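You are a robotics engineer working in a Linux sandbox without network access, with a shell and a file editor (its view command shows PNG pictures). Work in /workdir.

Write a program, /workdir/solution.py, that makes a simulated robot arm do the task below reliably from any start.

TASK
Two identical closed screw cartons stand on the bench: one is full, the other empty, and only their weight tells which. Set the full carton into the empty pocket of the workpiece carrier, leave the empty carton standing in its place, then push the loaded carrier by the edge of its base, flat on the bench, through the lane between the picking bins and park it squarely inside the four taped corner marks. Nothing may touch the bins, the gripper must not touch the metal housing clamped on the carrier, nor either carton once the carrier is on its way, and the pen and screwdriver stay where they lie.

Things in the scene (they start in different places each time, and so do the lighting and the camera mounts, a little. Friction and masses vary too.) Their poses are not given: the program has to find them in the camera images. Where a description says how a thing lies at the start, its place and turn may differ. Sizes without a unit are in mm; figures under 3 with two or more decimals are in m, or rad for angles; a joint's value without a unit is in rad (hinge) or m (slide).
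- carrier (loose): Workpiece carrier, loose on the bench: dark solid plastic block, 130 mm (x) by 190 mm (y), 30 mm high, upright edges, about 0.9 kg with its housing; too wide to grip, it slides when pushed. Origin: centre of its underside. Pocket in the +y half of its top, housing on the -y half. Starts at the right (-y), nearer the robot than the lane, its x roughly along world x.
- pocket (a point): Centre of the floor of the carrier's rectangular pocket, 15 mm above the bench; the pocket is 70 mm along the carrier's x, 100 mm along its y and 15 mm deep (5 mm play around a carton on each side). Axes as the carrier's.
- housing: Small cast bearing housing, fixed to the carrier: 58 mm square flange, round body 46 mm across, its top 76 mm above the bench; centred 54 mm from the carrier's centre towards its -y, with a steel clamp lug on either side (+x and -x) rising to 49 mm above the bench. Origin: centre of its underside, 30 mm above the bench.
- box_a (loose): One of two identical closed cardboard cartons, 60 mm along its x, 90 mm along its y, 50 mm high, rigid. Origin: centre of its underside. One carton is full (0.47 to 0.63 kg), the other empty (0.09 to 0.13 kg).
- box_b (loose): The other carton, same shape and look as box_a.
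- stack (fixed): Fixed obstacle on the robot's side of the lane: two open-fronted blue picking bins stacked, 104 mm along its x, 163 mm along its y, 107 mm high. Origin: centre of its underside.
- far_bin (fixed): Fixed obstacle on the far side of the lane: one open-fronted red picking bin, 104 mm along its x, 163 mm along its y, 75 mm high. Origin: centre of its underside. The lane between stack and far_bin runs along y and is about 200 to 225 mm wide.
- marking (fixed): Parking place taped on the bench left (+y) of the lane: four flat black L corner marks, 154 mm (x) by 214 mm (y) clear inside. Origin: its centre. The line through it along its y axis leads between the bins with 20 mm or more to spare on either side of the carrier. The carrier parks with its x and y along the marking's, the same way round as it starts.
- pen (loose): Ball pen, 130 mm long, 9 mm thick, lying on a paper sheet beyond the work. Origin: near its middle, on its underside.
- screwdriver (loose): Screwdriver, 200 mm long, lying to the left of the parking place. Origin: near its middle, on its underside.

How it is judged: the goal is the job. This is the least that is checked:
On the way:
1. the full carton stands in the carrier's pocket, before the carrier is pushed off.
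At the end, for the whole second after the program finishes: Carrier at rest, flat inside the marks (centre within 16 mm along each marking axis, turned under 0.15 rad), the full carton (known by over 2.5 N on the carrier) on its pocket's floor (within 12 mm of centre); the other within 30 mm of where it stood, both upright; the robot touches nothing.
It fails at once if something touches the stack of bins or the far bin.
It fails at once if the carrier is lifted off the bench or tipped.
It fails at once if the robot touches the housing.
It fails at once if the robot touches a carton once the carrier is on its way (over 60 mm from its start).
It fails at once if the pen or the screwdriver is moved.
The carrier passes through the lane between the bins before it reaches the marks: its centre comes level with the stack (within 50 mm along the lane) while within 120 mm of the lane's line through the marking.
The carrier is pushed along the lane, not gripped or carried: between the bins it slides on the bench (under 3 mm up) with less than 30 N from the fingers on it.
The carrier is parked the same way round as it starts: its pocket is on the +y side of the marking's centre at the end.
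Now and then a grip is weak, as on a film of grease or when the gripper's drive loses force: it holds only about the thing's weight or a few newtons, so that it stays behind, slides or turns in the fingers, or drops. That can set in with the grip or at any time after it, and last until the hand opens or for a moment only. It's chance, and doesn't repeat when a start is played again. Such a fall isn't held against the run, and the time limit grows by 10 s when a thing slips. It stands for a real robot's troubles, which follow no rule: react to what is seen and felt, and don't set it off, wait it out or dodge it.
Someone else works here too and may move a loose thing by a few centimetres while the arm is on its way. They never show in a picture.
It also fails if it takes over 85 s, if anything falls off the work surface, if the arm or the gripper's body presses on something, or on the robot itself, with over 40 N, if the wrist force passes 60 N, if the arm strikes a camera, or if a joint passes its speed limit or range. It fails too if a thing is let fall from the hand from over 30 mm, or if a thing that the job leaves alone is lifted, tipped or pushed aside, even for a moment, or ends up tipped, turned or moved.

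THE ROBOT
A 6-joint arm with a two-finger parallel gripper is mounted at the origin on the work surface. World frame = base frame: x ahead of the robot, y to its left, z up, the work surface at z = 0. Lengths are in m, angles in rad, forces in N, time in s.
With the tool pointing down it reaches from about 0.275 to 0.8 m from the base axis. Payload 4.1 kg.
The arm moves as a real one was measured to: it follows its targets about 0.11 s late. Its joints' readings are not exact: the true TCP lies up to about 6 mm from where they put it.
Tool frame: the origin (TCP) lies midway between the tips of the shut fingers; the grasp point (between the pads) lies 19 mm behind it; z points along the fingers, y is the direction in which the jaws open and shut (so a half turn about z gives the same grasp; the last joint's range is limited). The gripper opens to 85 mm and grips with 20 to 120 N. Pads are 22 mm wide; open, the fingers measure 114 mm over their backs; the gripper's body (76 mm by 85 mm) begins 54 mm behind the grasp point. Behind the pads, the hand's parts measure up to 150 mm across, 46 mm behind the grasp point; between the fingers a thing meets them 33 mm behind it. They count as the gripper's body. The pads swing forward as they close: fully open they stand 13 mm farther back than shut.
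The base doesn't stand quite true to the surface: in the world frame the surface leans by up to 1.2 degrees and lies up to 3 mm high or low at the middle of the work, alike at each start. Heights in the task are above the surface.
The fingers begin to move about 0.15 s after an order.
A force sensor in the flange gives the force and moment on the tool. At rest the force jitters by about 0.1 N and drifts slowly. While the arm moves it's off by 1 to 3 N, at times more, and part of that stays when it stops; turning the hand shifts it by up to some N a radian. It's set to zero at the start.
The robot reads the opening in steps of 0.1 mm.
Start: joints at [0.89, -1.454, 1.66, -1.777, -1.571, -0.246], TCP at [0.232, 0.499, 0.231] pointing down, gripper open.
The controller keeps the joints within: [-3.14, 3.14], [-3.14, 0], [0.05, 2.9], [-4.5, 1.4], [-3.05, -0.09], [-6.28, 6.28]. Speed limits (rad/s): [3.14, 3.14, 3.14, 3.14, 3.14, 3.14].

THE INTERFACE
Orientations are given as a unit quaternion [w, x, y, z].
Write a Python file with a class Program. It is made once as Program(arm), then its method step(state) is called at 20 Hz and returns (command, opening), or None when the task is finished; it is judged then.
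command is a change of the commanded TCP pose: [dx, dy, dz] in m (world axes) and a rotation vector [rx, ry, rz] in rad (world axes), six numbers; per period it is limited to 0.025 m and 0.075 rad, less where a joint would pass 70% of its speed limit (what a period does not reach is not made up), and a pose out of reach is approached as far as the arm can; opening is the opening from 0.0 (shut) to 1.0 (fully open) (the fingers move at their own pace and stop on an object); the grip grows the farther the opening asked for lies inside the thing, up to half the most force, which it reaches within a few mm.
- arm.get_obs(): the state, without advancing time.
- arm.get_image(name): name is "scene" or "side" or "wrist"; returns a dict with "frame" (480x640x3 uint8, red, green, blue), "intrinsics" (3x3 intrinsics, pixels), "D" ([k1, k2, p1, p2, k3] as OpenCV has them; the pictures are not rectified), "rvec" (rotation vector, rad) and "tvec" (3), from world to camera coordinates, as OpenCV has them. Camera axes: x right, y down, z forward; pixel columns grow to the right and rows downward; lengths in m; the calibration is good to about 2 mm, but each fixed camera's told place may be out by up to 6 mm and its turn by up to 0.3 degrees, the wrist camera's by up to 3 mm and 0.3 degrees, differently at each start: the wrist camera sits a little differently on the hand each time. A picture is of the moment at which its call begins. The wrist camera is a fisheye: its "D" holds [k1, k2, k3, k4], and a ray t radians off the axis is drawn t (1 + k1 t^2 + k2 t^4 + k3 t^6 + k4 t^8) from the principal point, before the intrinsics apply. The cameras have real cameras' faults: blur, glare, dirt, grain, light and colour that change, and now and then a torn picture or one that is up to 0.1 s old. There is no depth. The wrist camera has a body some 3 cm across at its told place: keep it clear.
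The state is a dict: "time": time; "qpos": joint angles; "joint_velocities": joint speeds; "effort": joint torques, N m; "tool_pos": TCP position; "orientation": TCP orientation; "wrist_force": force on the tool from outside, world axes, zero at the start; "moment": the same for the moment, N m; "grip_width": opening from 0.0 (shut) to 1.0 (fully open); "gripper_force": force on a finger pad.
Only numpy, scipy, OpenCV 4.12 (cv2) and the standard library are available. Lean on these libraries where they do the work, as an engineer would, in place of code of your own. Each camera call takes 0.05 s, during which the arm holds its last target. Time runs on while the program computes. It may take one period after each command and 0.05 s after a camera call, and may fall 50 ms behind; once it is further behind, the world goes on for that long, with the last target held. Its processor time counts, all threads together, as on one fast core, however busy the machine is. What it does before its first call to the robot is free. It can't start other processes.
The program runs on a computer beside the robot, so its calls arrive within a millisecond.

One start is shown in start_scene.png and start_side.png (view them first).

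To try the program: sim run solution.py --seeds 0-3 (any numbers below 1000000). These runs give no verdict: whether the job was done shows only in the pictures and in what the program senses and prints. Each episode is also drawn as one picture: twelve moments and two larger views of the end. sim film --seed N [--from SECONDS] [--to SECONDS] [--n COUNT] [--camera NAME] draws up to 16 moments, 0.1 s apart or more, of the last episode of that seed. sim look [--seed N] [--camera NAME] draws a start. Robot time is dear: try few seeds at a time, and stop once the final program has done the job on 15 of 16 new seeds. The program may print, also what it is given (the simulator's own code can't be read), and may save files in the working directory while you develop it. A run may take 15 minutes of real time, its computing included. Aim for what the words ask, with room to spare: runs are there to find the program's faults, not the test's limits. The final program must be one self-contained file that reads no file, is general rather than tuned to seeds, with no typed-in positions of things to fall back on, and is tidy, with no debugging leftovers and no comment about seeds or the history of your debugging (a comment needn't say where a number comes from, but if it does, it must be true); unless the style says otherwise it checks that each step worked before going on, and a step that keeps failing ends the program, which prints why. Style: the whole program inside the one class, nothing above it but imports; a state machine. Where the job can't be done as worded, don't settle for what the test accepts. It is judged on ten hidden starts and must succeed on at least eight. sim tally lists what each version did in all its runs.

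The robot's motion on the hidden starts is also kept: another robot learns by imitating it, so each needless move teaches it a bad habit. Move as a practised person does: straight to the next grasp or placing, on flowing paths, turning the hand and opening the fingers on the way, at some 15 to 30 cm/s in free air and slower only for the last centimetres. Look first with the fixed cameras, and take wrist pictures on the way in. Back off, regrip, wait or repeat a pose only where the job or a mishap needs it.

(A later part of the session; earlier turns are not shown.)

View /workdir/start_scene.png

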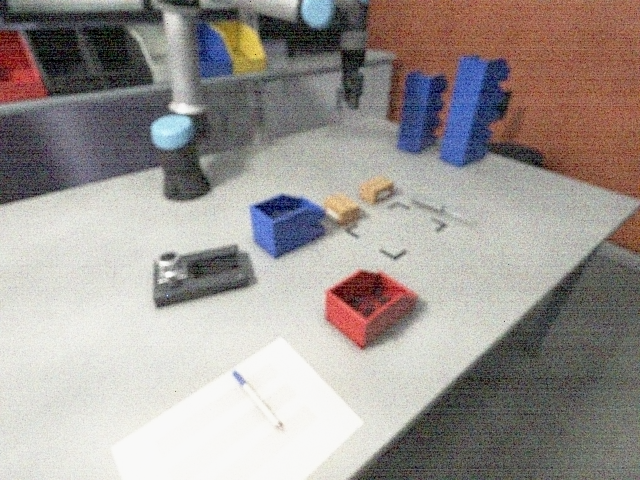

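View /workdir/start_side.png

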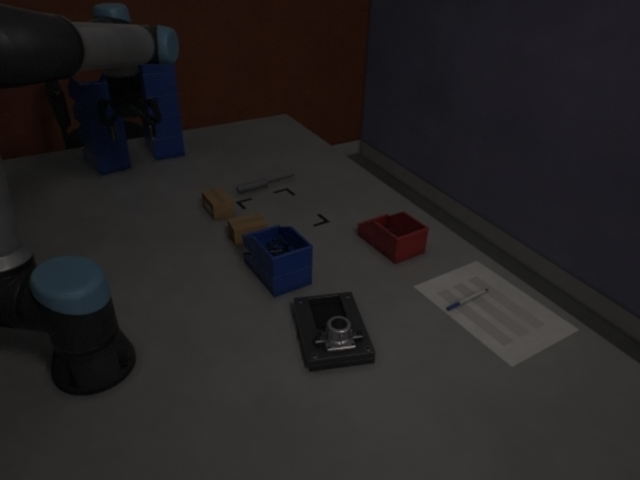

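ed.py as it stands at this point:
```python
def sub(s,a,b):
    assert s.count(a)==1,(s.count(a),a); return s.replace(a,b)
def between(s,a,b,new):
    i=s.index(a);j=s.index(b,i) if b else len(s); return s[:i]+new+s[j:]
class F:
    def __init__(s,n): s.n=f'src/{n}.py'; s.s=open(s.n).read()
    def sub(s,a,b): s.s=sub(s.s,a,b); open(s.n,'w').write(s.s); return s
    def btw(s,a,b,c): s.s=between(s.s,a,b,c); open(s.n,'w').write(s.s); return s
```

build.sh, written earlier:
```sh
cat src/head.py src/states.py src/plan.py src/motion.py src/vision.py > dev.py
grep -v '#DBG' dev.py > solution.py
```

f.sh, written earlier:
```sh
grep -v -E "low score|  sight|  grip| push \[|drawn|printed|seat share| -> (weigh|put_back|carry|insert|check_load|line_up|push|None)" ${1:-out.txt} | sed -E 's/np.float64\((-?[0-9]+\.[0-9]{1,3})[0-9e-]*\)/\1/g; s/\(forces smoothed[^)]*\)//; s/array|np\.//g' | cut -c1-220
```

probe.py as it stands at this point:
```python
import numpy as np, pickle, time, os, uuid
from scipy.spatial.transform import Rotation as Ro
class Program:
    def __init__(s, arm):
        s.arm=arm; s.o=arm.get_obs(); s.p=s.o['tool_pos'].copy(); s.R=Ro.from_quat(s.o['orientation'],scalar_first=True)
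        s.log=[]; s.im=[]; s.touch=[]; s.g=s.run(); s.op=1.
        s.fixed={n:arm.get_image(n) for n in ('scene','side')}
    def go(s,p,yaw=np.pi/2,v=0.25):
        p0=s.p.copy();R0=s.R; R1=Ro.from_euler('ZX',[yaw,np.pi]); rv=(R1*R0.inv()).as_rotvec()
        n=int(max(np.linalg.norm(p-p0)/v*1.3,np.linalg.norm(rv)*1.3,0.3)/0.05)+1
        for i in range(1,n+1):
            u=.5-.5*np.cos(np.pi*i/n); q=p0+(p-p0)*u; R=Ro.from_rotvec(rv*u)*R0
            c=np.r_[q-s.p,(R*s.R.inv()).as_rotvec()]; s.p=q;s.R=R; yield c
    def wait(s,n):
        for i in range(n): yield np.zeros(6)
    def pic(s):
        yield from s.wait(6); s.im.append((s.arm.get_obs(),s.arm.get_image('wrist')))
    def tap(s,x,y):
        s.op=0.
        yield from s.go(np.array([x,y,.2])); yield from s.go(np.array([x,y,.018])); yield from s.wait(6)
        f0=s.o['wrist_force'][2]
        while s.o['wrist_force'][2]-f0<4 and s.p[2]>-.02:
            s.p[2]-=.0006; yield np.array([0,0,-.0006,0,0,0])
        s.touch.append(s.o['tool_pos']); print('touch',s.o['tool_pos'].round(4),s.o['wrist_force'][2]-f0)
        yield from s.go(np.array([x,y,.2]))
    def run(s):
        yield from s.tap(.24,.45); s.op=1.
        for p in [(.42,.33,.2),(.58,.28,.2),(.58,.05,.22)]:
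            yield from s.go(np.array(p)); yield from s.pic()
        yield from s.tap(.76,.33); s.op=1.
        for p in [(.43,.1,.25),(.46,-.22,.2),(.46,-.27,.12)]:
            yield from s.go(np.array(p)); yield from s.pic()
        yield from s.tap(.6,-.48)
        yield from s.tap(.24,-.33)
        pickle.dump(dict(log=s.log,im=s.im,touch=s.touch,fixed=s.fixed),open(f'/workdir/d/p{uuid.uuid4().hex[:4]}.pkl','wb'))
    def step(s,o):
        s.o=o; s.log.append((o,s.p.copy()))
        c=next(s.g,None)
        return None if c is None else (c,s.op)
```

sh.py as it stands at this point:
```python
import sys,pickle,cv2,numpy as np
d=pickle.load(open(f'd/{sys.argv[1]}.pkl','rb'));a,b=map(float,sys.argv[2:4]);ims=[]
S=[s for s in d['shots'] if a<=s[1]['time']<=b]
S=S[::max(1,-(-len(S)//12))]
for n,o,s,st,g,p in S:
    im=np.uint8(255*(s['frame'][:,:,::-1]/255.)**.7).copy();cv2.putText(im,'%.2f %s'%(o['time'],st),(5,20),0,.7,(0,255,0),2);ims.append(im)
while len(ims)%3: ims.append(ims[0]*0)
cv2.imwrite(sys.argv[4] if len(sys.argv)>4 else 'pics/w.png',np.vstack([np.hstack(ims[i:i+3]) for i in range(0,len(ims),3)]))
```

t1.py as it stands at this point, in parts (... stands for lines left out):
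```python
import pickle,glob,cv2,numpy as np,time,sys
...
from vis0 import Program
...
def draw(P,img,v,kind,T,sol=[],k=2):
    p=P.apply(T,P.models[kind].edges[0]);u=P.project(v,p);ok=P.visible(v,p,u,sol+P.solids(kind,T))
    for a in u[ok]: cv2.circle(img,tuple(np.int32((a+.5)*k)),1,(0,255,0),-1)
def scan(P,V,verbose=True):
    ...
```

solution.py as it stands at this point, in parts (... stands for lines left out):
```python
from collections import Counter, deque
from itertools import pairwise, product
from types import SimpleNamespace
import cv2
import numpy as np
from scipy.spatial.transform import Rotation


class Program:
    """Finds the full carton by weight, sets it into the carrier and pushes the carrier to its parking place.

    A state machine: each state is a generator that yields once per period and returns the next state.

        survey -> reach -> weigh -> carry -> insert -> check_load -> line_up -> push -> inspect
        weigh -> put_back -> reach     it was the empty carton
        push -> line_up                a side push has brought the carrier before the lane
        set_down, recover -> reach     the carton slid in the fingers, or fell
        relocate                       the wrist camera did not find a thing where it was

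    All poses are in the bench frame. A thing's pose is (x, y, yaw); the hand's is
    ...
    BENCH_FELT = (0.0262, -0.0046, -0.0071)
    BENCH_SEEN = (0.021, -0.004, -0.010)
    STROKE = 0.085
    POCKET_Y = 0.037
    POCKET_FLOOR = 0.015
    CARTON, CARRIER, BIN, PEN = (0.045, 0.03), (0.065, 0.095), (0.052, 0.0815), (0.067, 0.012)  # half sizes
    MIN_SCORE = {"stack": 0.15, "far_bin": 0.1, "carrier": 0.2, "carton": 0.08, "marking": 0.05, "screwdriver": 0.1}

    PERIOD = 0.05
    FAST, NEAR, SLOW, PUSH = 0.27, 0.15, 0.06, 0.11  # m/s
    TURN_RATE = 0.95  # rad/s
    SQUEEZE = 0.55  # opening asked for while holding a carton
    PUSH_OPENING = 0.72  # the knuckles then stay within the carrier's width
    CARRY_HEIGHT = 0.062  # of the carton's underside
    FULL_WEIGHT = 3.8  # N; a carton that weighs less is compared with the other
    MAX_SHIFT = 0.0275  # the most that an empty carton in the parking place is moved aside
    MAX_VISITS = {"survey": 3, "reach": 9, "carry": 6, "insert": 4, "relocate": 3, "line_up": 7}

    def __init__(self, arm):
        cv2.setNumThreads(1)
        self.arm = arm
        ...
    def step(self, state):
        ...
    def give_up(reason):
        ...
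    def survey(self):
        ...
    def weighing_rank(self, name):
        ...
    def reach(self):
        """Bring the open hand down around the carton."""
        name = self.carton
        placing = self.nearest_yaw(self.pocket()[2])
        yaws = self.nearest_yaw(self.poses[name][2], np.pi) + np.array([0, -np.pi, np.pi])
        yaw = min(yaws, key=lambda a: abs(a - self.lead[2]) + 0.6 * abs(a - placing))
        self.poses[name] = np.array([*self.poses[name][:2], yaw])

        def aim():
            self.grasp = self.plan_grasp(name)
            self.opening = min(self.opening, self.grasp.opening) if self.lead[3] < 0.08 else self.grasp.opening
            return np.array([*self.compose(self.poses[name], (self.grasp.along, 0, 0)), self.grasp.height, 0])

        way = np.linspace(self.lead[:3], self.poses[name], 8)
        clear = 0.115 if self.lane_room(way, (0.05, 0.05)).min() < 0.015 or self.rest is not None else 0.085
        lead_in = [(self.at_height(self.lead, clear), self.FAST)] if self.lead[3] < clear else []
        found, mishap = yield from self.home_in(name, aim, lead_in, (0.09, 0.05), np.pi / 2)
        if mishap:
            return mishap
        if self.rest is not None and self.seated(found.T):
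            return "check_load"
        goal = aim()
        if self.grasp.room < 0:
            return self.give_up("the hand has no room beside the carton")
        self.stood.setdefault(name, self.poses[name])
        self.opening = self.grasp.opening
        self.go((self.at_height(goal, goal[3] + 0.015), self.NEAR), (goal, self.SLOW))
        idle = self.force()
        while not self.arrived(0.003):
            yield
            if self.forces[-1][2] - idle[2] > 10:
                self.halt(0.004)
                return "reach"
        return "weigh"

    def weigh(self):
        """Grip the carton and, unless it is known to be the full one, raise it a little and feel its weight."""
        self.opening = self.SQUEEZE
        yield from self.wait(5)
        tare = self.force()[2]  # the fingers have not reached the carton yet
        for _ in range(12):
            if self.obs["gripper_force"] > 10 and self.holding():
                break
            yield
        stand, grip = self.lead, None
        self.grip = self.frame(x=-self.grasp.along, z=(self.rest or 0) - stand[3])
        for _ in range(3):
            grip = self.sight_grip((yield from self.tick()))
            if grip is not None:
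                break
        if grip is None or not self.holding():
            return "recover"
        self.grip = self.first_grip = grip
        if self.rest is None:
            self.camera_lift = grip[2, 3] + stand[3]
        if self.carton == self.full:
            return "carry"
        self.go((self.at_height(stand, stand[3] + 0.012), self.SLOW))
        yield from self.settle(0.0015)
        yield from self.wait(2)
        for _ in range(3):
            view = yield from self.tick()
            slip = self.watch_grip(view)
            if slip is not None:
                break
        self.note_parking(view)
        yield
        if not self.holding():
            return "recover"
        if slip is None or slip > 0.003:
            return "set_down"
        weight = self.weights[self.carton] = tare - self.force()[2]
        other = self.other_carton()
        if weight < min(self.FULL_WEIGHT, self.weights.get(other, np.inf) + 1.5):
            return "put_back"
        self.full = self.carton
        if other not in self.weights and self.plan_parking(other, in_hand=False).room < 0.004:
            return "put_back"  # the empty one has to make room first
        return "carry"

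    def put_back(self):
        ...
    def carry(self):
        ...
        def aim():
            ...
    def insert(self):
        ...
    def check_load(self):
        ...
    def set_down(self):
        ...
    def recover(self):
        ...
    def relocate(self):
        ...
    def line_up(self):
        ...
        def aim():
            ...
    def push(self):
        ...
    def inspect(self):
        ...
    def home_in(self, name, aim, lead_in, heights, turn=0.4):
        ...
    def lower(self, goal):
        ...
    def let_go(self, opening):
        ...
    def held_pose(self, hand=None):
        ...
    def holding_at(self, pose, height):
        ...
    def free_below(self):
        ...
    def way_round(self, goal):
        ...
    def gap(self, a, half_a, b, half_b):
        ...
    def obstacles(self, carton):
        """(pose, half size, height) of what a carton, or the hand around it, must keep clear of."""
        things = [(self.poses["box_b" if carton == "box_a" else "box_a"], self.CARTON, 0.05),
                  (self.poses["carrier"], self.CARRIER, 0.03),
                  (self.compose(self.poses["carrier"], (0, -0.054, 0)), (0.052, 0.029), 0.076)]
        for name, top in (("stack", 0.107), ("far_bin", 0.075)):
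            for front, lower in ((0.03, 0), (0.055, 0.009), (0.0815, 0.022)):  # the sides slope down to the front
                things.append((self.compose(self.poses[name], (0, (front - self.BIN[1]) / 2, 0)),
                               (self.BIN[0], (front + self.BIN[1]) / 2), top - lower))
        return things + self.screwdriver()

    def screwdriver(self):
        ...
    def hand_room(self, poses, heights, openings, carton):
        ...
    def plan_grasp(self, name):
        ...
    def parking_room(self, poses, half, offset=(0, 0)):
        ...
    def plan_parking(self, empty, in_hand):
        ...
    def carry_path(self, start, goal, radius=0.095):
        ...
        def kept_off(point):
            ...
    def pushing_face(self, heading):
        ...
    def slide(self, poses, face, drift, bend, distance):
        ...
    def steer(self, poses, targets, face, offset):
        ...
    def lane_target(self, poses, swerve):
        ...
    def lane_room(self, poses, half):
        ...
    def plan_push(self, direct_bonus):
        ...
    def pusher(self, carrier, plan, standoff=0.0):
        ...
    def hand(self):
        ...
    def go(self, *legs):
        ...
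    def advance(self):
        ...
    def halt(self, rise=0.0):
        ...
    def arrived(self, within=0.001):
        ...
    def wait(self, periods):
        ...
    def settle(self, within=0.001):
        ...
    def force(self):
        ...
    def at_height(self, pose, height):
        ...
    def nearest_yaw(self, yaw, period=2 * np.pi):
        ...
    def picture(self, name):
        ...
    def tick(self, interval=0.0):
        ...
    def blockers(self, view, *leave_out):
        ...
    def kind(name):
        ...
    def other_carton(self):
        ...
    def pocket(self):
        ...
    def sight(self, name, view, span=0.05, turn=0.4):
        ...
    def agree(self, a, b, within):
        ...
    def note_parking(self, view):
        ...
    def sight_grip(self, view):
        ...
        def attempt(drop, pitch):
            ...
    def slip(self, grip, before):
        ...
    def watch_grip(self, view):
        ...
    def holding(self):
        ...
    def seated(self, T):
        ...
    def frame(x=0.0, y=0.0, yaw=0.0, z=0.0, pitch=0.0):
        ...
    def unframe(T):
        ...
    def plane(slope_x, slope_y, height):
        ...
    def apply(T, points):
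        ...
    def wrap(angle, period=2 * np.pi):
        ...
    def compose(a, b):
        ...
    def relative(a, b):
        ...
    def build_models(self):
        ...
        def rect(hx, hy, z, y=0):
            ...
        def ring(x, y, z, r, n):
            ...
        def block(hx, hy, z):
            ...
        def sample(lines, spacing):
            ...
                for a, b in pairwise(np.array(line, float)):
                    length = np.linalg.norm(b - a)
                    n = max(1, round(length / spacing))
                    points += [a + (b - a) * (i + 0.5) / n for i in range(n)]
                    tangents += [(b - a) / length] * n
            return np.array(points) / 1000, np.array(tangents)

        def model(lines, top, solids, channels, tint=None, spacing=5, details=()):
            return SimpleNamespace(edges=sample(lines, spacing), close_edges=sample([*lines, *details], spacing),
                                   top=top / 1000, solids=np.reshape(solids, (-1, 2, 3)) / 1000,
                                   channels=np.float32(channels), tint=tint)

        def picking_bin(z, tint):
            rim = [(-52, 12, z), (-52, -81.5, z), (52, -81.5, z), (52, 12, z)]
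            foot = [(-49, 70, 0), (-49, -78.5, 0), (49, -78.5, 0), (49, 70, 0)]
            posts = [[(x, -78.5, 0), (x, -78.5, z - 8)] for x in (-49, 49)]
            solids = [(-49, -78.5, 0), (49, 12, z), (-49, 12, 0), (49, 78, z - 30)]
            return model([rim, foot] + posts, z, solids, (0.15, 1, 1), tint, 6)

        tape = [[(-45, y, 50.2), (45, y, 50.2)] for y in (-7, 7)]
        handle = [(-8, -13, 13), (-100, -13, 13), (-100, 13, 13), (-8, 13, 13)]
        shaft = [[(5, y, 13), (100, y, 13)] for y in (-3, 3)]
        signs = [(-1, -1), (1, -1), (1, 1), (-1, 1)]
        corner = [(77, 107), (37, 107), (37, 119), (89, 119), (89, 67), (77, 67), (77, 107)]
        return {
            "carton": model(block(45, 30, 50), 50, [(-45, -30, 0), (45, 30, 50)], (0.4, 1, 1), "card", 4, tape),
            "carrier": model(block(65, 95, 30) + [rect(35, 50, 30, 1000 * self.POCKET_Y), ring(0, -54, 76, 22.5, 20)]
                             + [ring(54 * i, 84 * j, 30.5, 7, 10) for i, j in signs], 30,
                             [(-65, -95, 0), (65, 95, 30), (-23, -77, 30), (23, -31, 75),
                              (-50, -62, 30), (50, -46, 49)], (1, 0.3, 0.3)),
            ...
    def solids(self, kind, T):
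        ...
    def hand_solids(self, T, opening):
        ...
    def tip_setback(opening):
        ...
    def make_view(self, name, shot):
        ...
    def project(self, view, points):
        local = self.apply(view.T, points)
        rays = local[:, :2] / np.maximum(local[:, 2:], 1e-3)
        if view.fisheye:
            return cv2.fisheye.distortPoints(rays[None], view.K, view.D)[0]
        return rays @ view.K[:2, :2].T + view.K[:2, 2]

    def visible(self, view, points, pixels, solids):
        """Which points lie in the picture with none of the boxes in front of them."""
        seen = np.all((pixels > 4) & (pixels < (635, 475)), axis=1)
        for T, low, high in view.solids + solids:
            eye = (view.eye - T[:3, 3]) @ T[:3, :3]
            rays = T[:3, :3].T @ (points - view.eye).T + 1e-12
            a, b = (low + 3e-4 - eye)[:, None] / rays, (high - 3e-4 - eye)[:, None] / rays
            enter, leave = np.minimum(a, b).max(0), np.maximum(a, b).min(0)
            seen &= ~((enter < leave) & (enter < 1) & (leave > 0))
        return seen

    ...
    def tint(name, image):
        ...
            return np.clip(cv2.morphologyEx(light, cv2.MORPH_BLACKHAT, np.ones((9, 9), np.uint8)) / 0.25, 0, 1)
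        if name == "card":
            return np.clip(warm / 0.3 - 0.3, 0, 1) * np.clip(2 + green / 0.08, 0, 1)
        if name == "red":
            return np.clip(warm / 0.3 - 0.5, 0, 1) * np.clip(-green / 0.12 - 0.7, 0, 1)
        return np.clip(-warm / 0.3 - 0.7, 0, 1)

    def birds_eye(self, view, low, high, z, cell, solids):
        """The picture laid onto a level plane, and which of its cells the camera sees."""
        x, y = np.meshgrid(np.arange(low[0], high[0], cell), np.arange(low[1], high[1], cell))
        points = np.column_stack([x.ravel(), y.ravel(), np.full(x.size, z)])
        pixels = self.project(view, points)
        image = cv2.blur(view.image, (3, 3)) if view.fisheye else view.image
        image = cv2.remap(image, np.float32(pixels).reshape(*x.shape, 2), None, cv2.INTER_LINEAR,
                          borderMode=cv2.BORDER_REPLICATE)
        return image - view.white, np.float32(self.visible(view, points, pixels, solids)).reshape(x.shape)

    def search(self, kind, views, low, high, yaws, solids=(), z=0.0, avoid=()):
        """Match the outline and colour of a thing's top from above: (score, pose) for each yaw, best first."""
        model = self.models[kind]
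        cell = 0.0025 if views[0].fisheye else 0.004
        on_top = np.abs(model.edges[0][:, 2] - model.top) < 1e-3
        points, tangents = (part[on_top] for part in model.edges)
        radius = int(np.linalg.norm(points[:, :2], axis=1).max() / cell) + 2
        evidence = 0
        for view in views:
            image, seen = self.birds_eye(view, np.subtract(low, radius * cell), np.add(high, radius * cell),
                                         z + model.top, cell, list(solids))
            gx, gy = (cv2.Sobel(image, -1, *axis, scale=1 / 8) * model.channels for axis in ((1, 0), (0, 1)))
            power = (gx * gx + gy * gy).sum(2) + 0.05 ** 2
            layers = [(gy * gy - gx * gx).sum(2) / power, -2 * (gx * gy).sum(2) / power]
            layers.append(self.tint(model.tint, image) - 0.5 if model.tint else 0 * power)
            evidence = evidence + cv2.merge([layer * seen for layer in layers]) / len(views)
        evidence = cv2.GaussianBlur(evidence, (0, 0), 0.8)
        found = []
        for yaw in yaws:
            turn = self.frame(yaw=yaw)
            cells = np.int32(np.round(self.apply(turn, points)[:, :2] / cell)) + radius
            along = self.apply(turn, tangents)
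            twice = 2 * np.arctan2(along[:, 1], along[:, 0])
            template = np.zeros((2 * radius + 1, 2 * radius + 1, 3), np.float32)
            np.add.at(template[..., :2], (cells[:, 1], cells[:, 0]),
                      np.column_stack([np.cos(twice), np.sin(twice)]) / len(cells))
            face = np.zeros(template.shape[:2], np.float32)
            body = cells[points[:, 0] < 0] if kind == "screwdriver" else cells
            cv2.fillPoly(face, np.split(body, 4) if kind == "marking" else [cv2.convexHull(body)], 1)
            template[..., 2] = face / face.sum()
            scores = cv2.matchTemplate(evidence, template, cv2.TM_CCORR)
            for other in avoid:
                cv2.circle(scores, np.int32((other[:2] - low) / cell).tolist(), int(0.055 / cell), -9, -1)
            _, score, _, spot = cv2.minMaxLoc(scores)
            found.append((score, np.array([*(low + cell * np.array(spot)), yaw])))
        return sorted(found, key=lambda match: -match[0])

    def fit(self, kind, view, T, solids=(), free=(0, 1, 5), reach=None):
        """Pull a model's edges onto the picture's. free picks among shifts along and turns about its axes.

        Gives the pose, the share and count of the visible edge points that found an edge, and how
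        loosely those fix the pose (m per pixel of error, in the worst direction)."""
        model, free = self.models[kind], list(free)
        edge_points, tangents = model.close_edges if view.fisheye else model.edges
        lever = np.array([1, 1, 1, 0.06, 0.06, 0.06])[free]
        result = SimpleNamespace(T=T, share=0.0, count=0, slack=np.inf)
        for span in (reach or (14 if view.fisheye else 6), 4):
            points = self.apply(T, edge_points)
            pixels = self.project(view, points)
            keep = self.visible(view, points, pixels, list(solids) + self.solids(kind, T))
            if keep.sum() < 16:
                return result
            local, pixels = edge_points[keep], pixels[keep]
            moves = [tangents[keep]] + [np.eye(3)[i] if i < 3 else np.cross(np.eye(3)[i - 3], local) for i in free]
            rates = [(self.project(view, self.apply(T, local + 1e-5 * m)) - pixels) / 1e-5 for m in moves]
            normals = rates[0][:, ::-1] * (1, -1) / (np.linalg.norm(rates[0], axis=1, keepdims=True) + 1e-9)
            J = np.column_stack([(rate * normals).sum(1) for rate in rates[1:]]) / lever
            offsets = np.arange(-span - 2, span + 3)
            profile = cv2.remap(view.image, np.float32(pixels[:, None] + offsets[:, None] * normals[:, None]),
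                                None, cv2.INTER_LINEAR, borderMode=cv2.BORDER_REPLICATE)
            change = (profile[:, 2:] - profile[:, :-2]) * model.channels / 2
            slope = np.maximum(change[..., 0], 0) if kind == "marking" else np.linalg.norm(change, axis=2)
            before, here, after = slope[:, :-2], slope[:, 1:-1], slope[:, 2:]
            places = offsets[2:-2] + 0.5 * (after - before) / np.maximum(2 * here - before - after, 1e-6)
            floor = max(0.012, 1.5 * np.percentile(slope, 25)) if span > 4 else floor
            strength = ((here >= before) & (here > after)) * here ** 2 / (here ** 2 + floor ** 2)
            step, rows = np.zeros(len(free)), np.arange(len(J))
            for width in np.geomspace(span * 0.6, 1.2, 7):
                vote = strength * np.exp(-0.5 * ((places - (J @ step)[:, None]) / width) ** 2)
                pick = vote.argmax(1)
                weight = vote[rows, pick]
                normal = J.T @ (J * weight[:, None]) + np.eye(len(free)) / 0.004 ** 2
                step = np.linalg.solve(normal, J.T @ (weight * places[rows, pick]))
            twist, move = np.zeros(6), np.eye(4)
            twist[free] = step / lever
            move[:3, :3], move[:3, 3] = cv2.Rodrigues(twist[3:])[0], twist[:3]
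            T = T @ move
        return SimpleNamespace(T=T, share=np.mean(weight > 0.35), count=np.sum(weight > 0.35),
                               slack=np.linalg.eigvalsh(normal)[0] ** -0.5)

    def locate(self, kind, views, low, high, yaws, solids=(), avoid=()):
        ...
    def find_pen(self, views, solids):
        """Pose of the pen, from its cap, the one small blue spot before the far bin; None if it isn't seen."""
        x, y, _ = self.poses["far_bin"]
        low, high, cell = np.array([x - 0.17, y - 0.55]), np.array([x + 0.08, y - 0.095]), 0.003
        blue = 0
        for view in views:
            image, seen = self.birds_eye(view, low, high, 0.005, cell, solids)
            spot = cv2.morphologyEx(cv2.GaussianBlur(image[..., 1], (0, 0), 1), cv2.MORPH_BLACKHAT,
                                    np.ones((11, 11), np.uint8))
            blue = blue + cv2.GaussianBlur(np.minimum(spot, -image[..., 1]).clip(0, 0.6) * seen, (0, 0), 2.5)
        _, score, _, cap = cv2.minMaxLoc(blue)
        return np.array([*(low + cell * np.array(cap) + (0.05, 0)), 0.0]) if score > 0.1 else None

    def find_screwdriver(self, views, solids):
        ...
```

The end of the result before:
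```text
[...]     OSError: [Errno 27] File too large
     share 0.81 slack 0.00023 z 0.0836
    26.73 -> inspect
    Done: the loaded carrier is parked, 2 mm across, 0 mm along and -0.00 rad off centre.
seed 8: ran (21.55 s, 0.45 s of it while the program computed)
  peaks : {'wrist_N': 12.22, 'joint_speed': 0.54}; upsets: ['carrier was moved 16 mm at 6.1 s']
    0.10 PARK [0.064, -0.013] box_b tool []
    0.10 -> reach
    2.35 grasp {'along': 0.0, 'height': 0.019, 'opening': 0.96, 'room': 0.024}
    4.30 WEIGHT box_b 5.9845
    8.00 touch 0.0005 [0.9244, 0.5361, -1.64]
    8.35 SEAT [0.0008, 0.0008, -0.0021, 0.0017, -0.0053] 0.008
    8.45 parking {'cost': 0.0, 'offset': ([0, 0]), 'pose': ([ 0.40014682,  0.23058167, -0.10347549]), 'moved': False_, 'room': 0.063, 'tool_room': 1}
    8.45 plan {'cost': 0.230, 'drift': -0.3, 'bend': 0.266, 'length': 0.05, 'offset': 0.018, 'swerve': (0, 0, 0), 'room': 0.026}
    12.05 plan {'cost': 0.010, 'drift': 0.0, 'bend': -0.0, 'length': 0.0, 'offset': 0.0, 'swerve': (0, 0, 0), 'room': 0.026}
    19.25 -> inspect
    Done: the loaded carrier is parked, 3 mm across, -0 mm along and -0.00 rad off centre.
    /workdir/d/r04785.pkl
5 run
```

```bash
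cd /workdir; rm d/r*.pkl; python3 - <<'E'
from ed import F
F('head').sub('''        pickle.dump(dict(''','''        for s in self.shots: s[2]["frame"] = cv2.imencode(".jpg", s[2]["frame"], [1, 96, cv2.IMWRITE_JPEG_SAMPLING_FACTOR, cv2.IMWRITE_JPEG_SAMPLING_FACTOR_444])[1]  #DBG
        pickle.dump(dict(''').sub('FULL_WEIGHT = 3.8','FULL_WEIGHT = 4.0')
F('states').btw('        yield from self.wait(5)','        stand, grip','''        free = [self.forces[-1][2]]  # readings before the fingers reach the carton
        for _ in range(18):
            yield
            if self.obs["gripper_force"] > 10 and self.holding():
                break
            if self.obs["gripper_force"] < 0.5 and self.obs["grip_width"] > 0.75:
                free.append(self.forces[-1][2])
        tare = np.median(free[-4:])
        self.log("tare", np.array(free), self.obs["grip_width"])  #DBG
''')
E
sed -i "s/s\['frame'\]\[:,:,::-1\]/cv2.imdecode(s['frame'],1)[:,:,::-1]/" sh.py; sh build.sh; sim run dev.py --seeds 2,7 > out.txt; grep -E "tare|WEI|pkl" out.txt; awk '/^seed/{s=$2} {t=$1+0} (s=="2:"&&t>11.5&&t<16)' out.txt | grep -v grip| cut -c1-170; sim film --seed 7 --from 2.4 --to 5.4 --n 6 --camera scene
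```

```text
    3.49 tare [-0.2069, 0.1875, 0.2732, 0.3965, 0.7465, 0.606] 0.6895
    4.34 WEIGHT box_a 1.3321
    8.69 tare [-0.1328, -0.1031, -0.0659, -0.0256, 0.1544, -0.1221] 0.6895
    9.54 WEIGHT box_b 5.9072
    /workdir/d/r79713.pkl
    3.62 tare [0.0842, -0.2585, 0.0692, 0.2628, 0.3789] 0.6922
    4.47 WEIGHT box_b 5.2128
    8.62 tare [-0.1388, 0.1306, -0.0454, 0.4602, 0.2424, 0.5592] 0.6895
    9.47 WEIGHT box_a 2.0343
    13.92 tare [-0.4675, -0.7075, 0.0584, 0.3676, 0.1659] 0.6922
    /workdir/d/r49830.pkl
    11.54   sight marking [0.5969, 0.1871, -0.1136, -0.001, 0.0] share 0.78 slack 0.00028 z 0.0805
    11.84   sight marking [0.5965, 0.1851, -0.1046, -0.0011, 0.0] share 0.72 slack 0.00046 z 0.0805
    12.74   sight carrier [0.5863, -0.2973, 0.0962, -0.0012, 0.0] share 0.55 slack 0.00037 z 0.0645
    12.94   sight carrier [0.5837, -0.2966, 0.0921, 0.0025, 0.0] share 0.54 slack 0.00039 z 0.0624
    13.14   sight carrier [0.5839, -0.2966, 0.0927, 0.0023, 0.0] share 0.54 slack 0.00039 z 0.0624
    13.34   sight carrier [0.5841, -0.2967, 0.0924, 0.0019, 0.0] share 0.56 slack 0.00039 z 0.0624
    13.54   sight carrier [0.5862, -0.2972, 0.0935, -0.0016, 0.0] share 0.56 slack 0.00038 z 0.0624
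    13.74   sight carrier [0.5838, -0.2966, 0.0934, 0.0026, 0.0] share 0.55 slack 0.00038 z 0.0624
    13.94   sight carrier [0.5863, -0.2973, 0.0967, -0.0013, 0.0] share 0.55 slack 0.00038 z 0.0624
    14.14   sight carrier [0.5838, -0.2966, 0.0933, 0.0026, 0.0] share 0.55 slack 0.00038 z 0.0624
    14.34   sight carrier [0.5863, -0.2972, 0.095, -0.0015, 0.0] share 0.57 slack 0.00038 z 0.0624
    14.54 -> relocate
    14.64 -> carry
    14.94   sight carrier [0.5944, -0.3013, 0.1939, -0.0002, 0.0] share 0.85 slack 0.00030 z 0.0627
    15.14   sight carrier [0.5841, -0.2939, 0.1725, -0.0031, 0.0] share 0.74 slack 0.00035 z 0.0719
    15.34   sight carrier [0.5929, -0.3004, 0.1678, -0.001, 0.0] share 0.82 slack 0.00027 z 0.068
    15.54   sight carrier [0.5929, -0.3005, 0.1653, -0.001, 0.0] share 0.71 slack 0.00025 z 0.0625
    15.64 -> insert
picture: /workdir/pics/part_0_7.png
```

```bash
cd /workdir; cat > t9.py <<'E'
import pickle,cv2,numpy as np,sys
from dev import Program
from t1 import draw
np.set_printoptions(precision=4,suppress=True,linewidth=160)
d=pickle.load(open(f'd/{sys.argv[1]}.pkl','rb'));a,b=map(float,sys.argv[2:4]);name=sys.argv[4]
P=Program.__new__(Program);P.models=P.build_models();P.bench=P.plane(*P.BENCH_FELT);P.mount=None;P.shots=[];P.rest=None;P.loaded=False;P.carton=sys.argv[5]
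class A: pass
P.arm=A();ims=[]
for n,o,s,st,g,p in d['shots']:
    if n!='wrist' or not(a<=o['time']<=b or P.mount is None): continue
    s=dict(s,frame=cv2.imdecode(s['frame'],1));P.arm.get_obs=lambda:o;P.arm.get_image=lambda n:s;P.grip=g;P.poses=dict(p);P.loaded=st in('line_up','push','inspect')
    v=P.picture('wrist')
    if not p: continue
    f=P.sight(name,v,.05,.3 if name=='carrier' else 1.57);print(o['time'],st,f and f.pose)
    img=np.uint8(255*(s['frame'][:,:,::-1]/255.)**.7).copy()
    if f: draw(P,img,v,P.kind(name),f.T,P.blockers(v,name),1)
    ims.append(img)
ims=ims[::max(1,-(-len(ims)//9))]
while len(ims)%3: ims.append(ims[0]*0)
cv2.imwrite('pics/w.png',np.vstack([np.hstack(ims[i:i+3]) for i in range(0,len(ims),3)]))
E
python3 t9.py r79713 12.4 15.6 carrier box_b | grep -v sight; python3 sh.py r49830 1.9 4.5 pics/w2.png
```

View /workdir/pics/w.png

View /workdir/pics/part_0_7.png

View /workdir/pics/w2.png

```text
Traceback (most recent call last):
  File "/workdir/t9.py", line 12, in <module>
    v=P.picture('wrist')
  File "/workdir/dev.py", line 837, in picture
    self.shots.append((name, self.obs, shot, self.state, self.grip, {k: v for k, v in self.poses.items()}))  #DBG
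                                             ^^^^^^^^^^
AttributeError: 'Program' object has no attribute 'state'. Did you mean: 'seated'?
```

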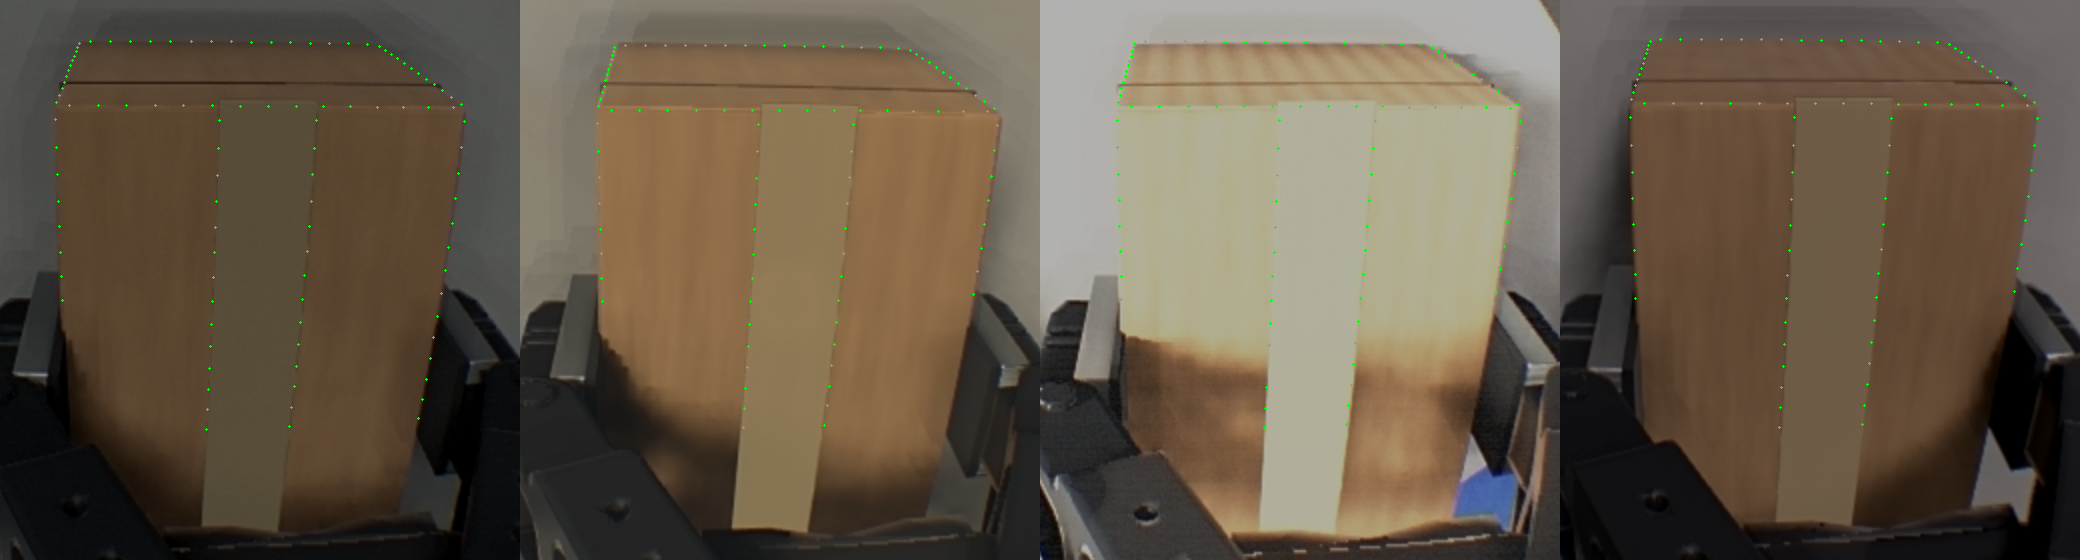

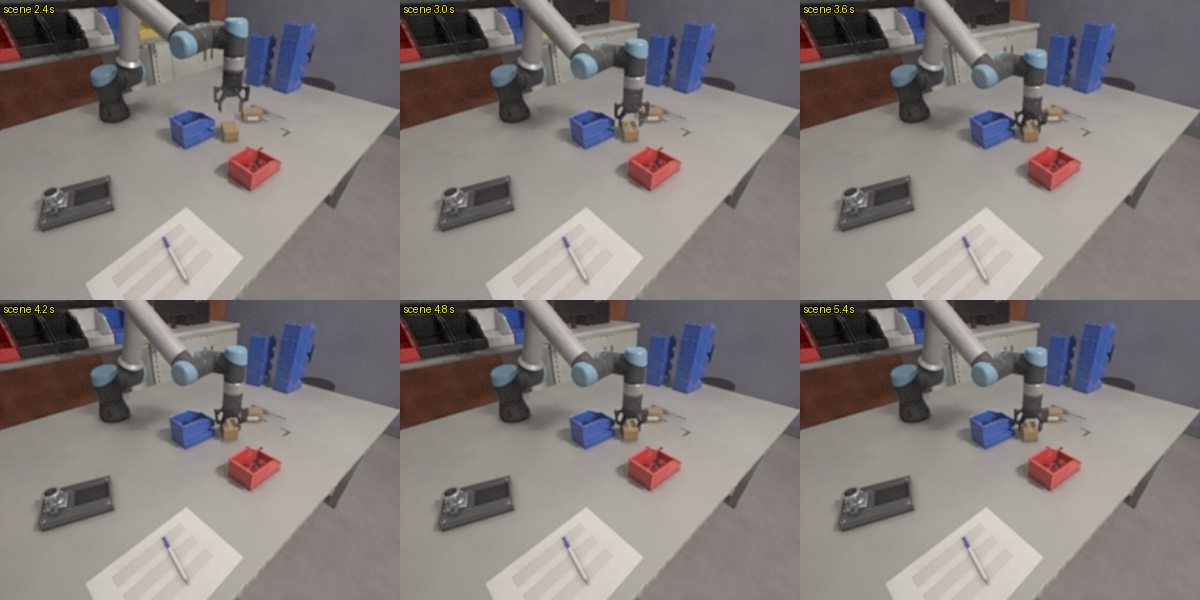

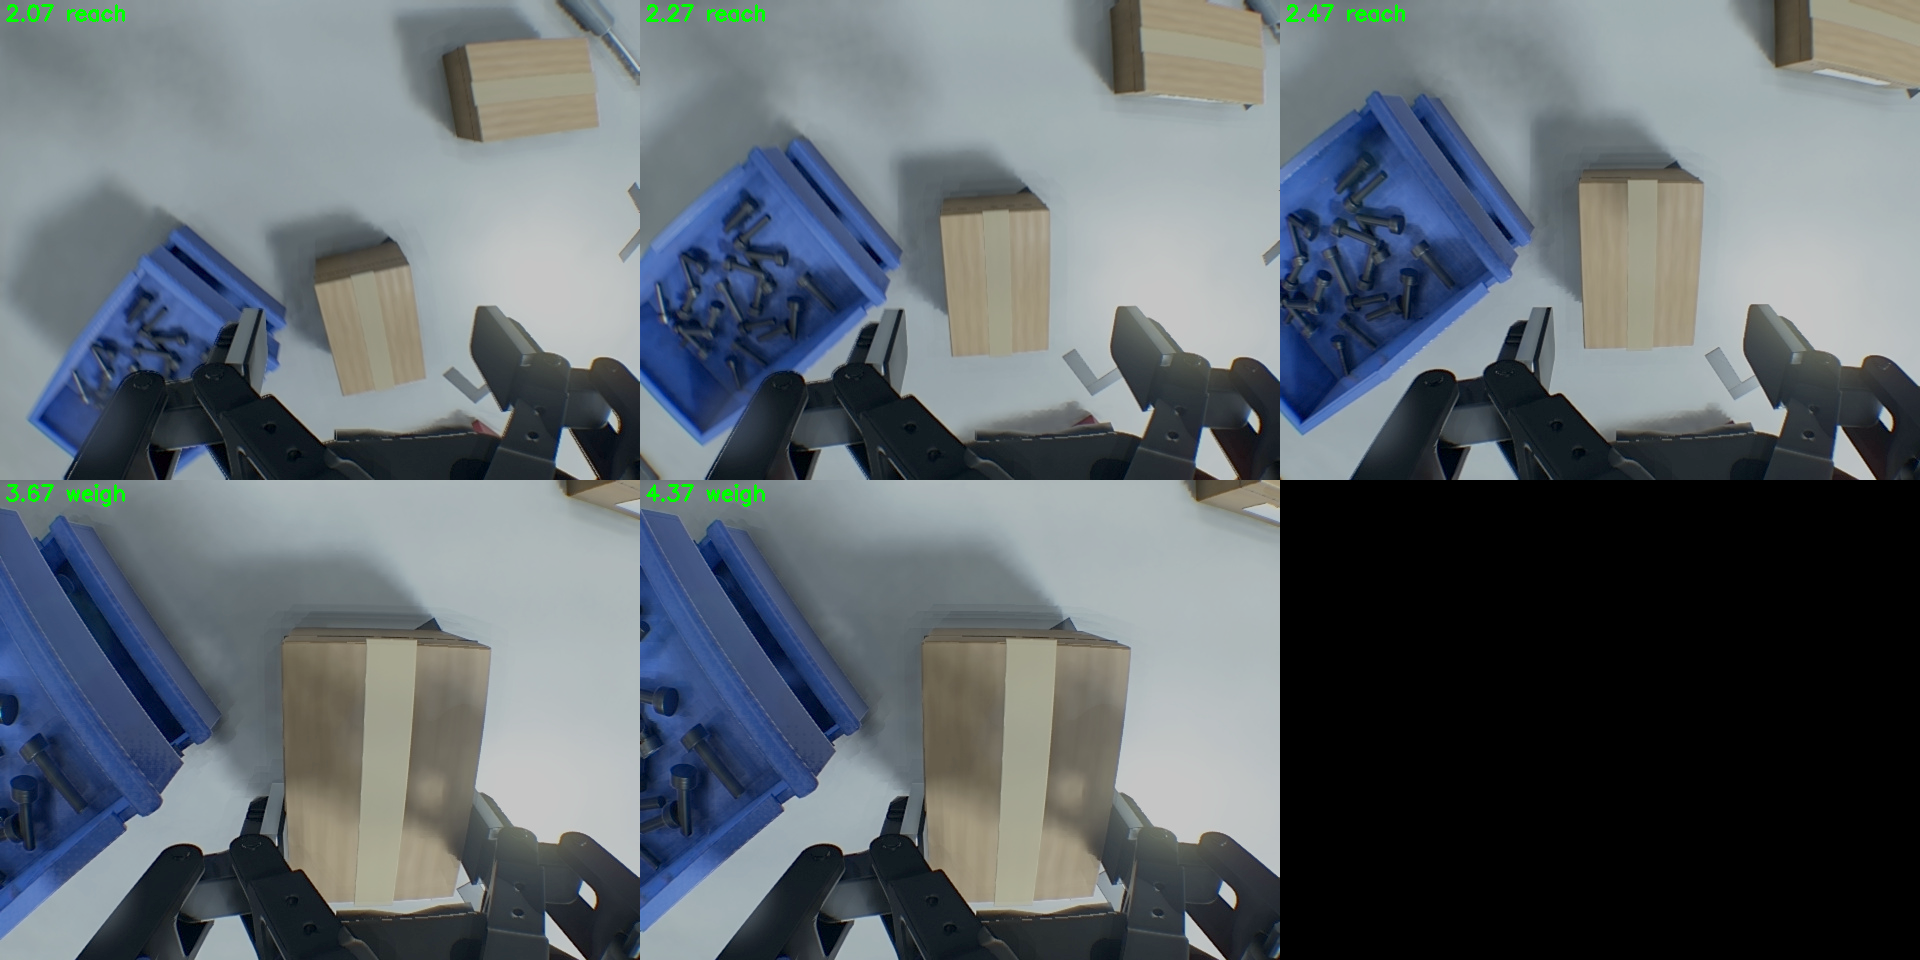

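```bash
cd /workdir; sed -i 's/P.mount=None;/P.mount=None;P.state=0;/' t9.py; python3 t9.py r79713 12.4 15.6 carrier box_b | grep -v sight; wc -l dev.py
```

View /workdir/pics/w.png

```text
12.5417 carry None
12.7417 carry None
12.9417 carry None
13.1417 carry None
13.3417 carry None
13.5417 carry None
13.7417 carry None
13.9417 carry None
14.1417 carry None
14.3417 carry None
14.5417 carry None
14.9417 carry [ 0.5944 -0.3013  0.1944]
15.1417 carry [ 0.5841 -0.294   0.1723]
15.3417 carry [ 0.5929 -0.3004  0.1678]
15.5417 carry [ 0.5929 -0.3005  0.1655]
1255 dev.py
```

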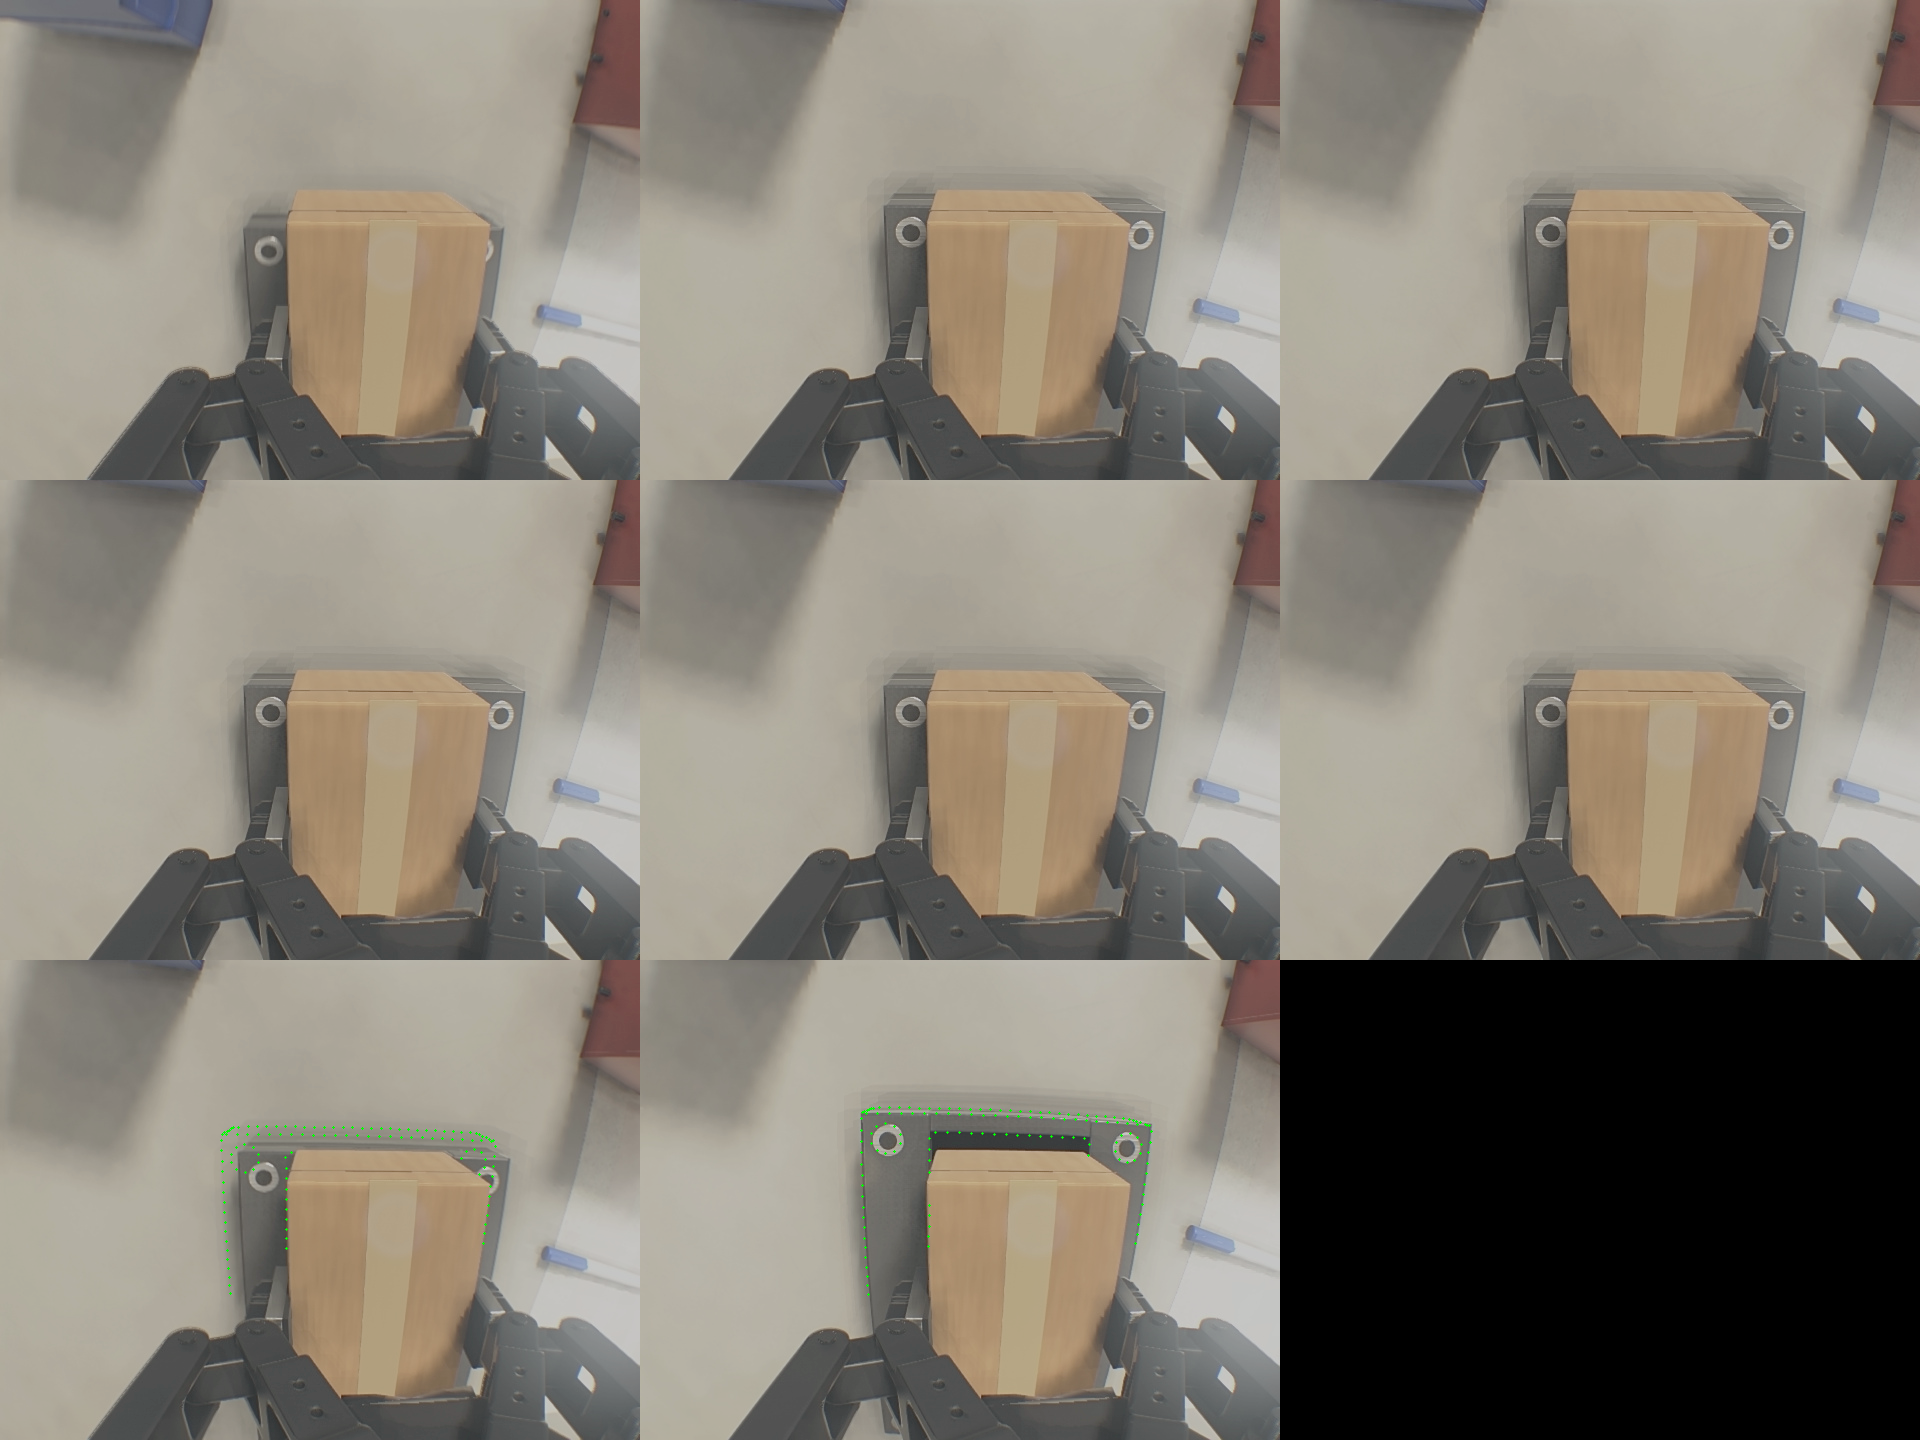

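```bash
cd /workdir; wc -l src/*; grep -c "def " dev.py; grep -o "def [a-z_]*" dev.py | sort | uniq -d
cat > bench.py <<'E'
import pickle,cv2,numpy as np,sys,glob,time,importlib
from collections import Counter
Program=importlib.import_module(sys.argv[1]).Program
cv2.setNumThreads(1)
np.set_printoptions(precision=4,suppress=True,linewidth=160)
rng=np.random.default_rng(0);tot={};T=[]
for fn in sorted(glob.glob('d/r*.pkl')):
    d=pickle.load(open(fn,'rb'))
    P=Program.__new__(Program);P.models=P.build_models();P.bench=P.plane(*P.BENCH_FELT);P.mount=None;P.state=0;P.shots=[];P.rest=None;P.log=lambda *a:None
    class A: pass
    P.arm=A();S=[s for s in d['shots'] if s[0]=='wrist']
    ld=[s for s in S if s[3]=='check_load']
    if not ld: continue
    truth=ld[-1][5]['carrier'];P.poses=ld[-1][5];P.carton=min(('box_a','box_b'),key=lambda n:np.linalg.norm(P.poses[n][:2]-truth[:2]))
    c=Counter();firstpush=min([s[1]['time'] for s in S if s[3]=='push']+[99])
    for n,o,s,st,g,p in S:
        use=st in('carry','line_up') and o['time']<firstpush and np.linalg.norm(o['tool_pos'][:2]-truth[:2])<(.11 if st=='carry' else .2)
        if not(use or P.mount is None): continue
        s=dict(s,frame=cv2.imdecode(s['frame'],1));P.arm.get_obs=lambda:o;P.arm.get_image=lambda n:s;P.grip=g;P.poses=dict(p);P.loaded=st!='carry'
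        v=P.picture('wrist')
        if not use: continue
        for k in range(2):
            P.poses['carrier']=truth+rng.uniform(-1,1,3)*((.025,.025,.15) if st=='carry' else (.003,.003,.02));t=time.process_time()
            f=P.sight('carrier',v,.05,.3);T.append(time.process_time()-t)
            r='none' if f is None else 'ok' if P.agree(f.pose,truth,.003 if st=='carry' else .006) else 'near' if P.agree(f.pose,truth,.006) else 'WRONG';c[st,r]+=1
            if r=='WRONG': print('   ',fn,o['time'],st,f.pose-truth,f.share,f.count,f.slack)
    print(fn,dict(c));tot=Counter(tot)+c
print(tot,np.mean(T),np.max(T))
E
cp dev.py old.py; python3 - <<'E'
from ed import F
v=F('vision')
v.sub('''    def visible(self, view, points, pixels, solids):
        """Which points lie in the picture with none of the boxes in front of them."""''','''    def visible(self, view, points, pixels, solids, own=()):
        """Which points lie in the picture, well clear of other things' boxes and not behind their own."""''')
v.sub('''        for T, low, high in view.solids + solids:
''','''        boxes = [(*box, 0.0015) for box in (*view.solids, *solids)] + [(*box, -0.0003) for box in own]
        for T, low, high, margin in boxes:
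''').sub('(low + 3e-4 - eye)[:, None] / rays, (high - 3e-4 - eye)','(low - margin - eye)[:, None] / rays, (high + margin - eye)')
v.sub('list(solids) + self.solids(kind, T))','solids, self.solids(kind, T))').sub('cell, list(solids))','cell, solids)')
v.sub('''            gx, gy = (''','''            seen = cv2.erode(seen, None) if view.fisheye else seen
            gx, gy = (''')
v.sub('''            floor = max(0.012, 1.5 * np.percentile(slope, 25)) if span > 4 else floor
''','''            floor = floor or max(0.012, 1.5 * np.percentile(slope, 25), model.faint * view.fisheye)
''').sub('''        for span in (reach''','''        floor = None  # edges weaker than this count for little
        for span in (reach''')
v.sub('details=()):','details=(), faint=0.0):').sub('tint=tint)','tint=tint, faint=faint)')
v.sub('''(-50, -62, 30), (50, -46, 49)], (1, 0.3, 0.3)),''','''(-50, -62, 30), (50, -46, 49)], (1, 0.3, 0.3), faint=0.035,
                             details=[ring(54 * i, 84 * j, 30.5, r, 10) for i, j in signs for r in (3.6, 7)]),''')
F('plan').sub('''(self.BIN[0], (front + self.BIN[1]) / 2), top - lower))''','''(width, (front + self.BIN[1]) / 2), top - lower))''').sub('''            for front, lower in ((0.03, 0), (0.055, 0.009), (0.0815, 0.022)):  # the sides slope down to the front
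''','''            for front, width, lower in self.BIN_STEPS:
''')
F('head').sub('    MIN_SCORE','''    BIN_STEPS = ((0.03, 0.052, 0), (0.055, 0.052, 0.009), (0.0815, 0.049, 0.022))  # sloping front: y, half width, drop
    MIN_SCORE''')
E
sed -i 's/P.visible(v,p,u,sol+P.solids(kind,T))/P.visible(v,p,u,sol,P.solids(kind,T))/' t1.py
sh build.sh; export OMP_NUM_THREADS=1; python3 bench.py old;  python3 bench.py dev
```

```text
  114 src/head.py
   11 src/head0.py
  207 src/motion.py
  206 src/plan.py
  442 src/states.py
  286 src/vision.py
 1266 total
97
def aim
d/r49830.pkl {('carry', 'ok'): 6, ('line_up', 'ok'): 8}
    d/r79713.pkl 15.1417 carry [-0.0087  0.0065  0.0069] 0.7333333333333333 88 0.00034587144764144326
d/r79713.pkl {('carry', 'none'): 15, ('carry', 'ok'): 13, ('carry', 'near'): 1, ('carry', 'WRONG'): 1, ('line_up', 'ok'): 8}
Counter({('carry', 'ok'): 19, ('line_up', 'ok'): 16, ('carry', 'none'): 15, ('carry', 'near'): 1, ('carry', 'WRONG'): 1}) 0.030360728884615388 0.032460390000000006
d/r49830.pkl {('carry', 'none'): 3, ('carry', 'ok'): 3, ('line_up', 'ok'): 6, ('line_up', 'none'): 2}
d/r79713.pkl {('carry', 'ok'): 8, ('carry', 'none'): 22, ('line_up', 'none'): 3, ('line_up', 'ok'): 5}
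Counter({('carry', 'none'): 25, ('carry', 'ok'): 11, ('line_up', 'ok'): 11, ('line_up', 'none'): 5}) 0.029392112846153836 0.03235580900000001
```

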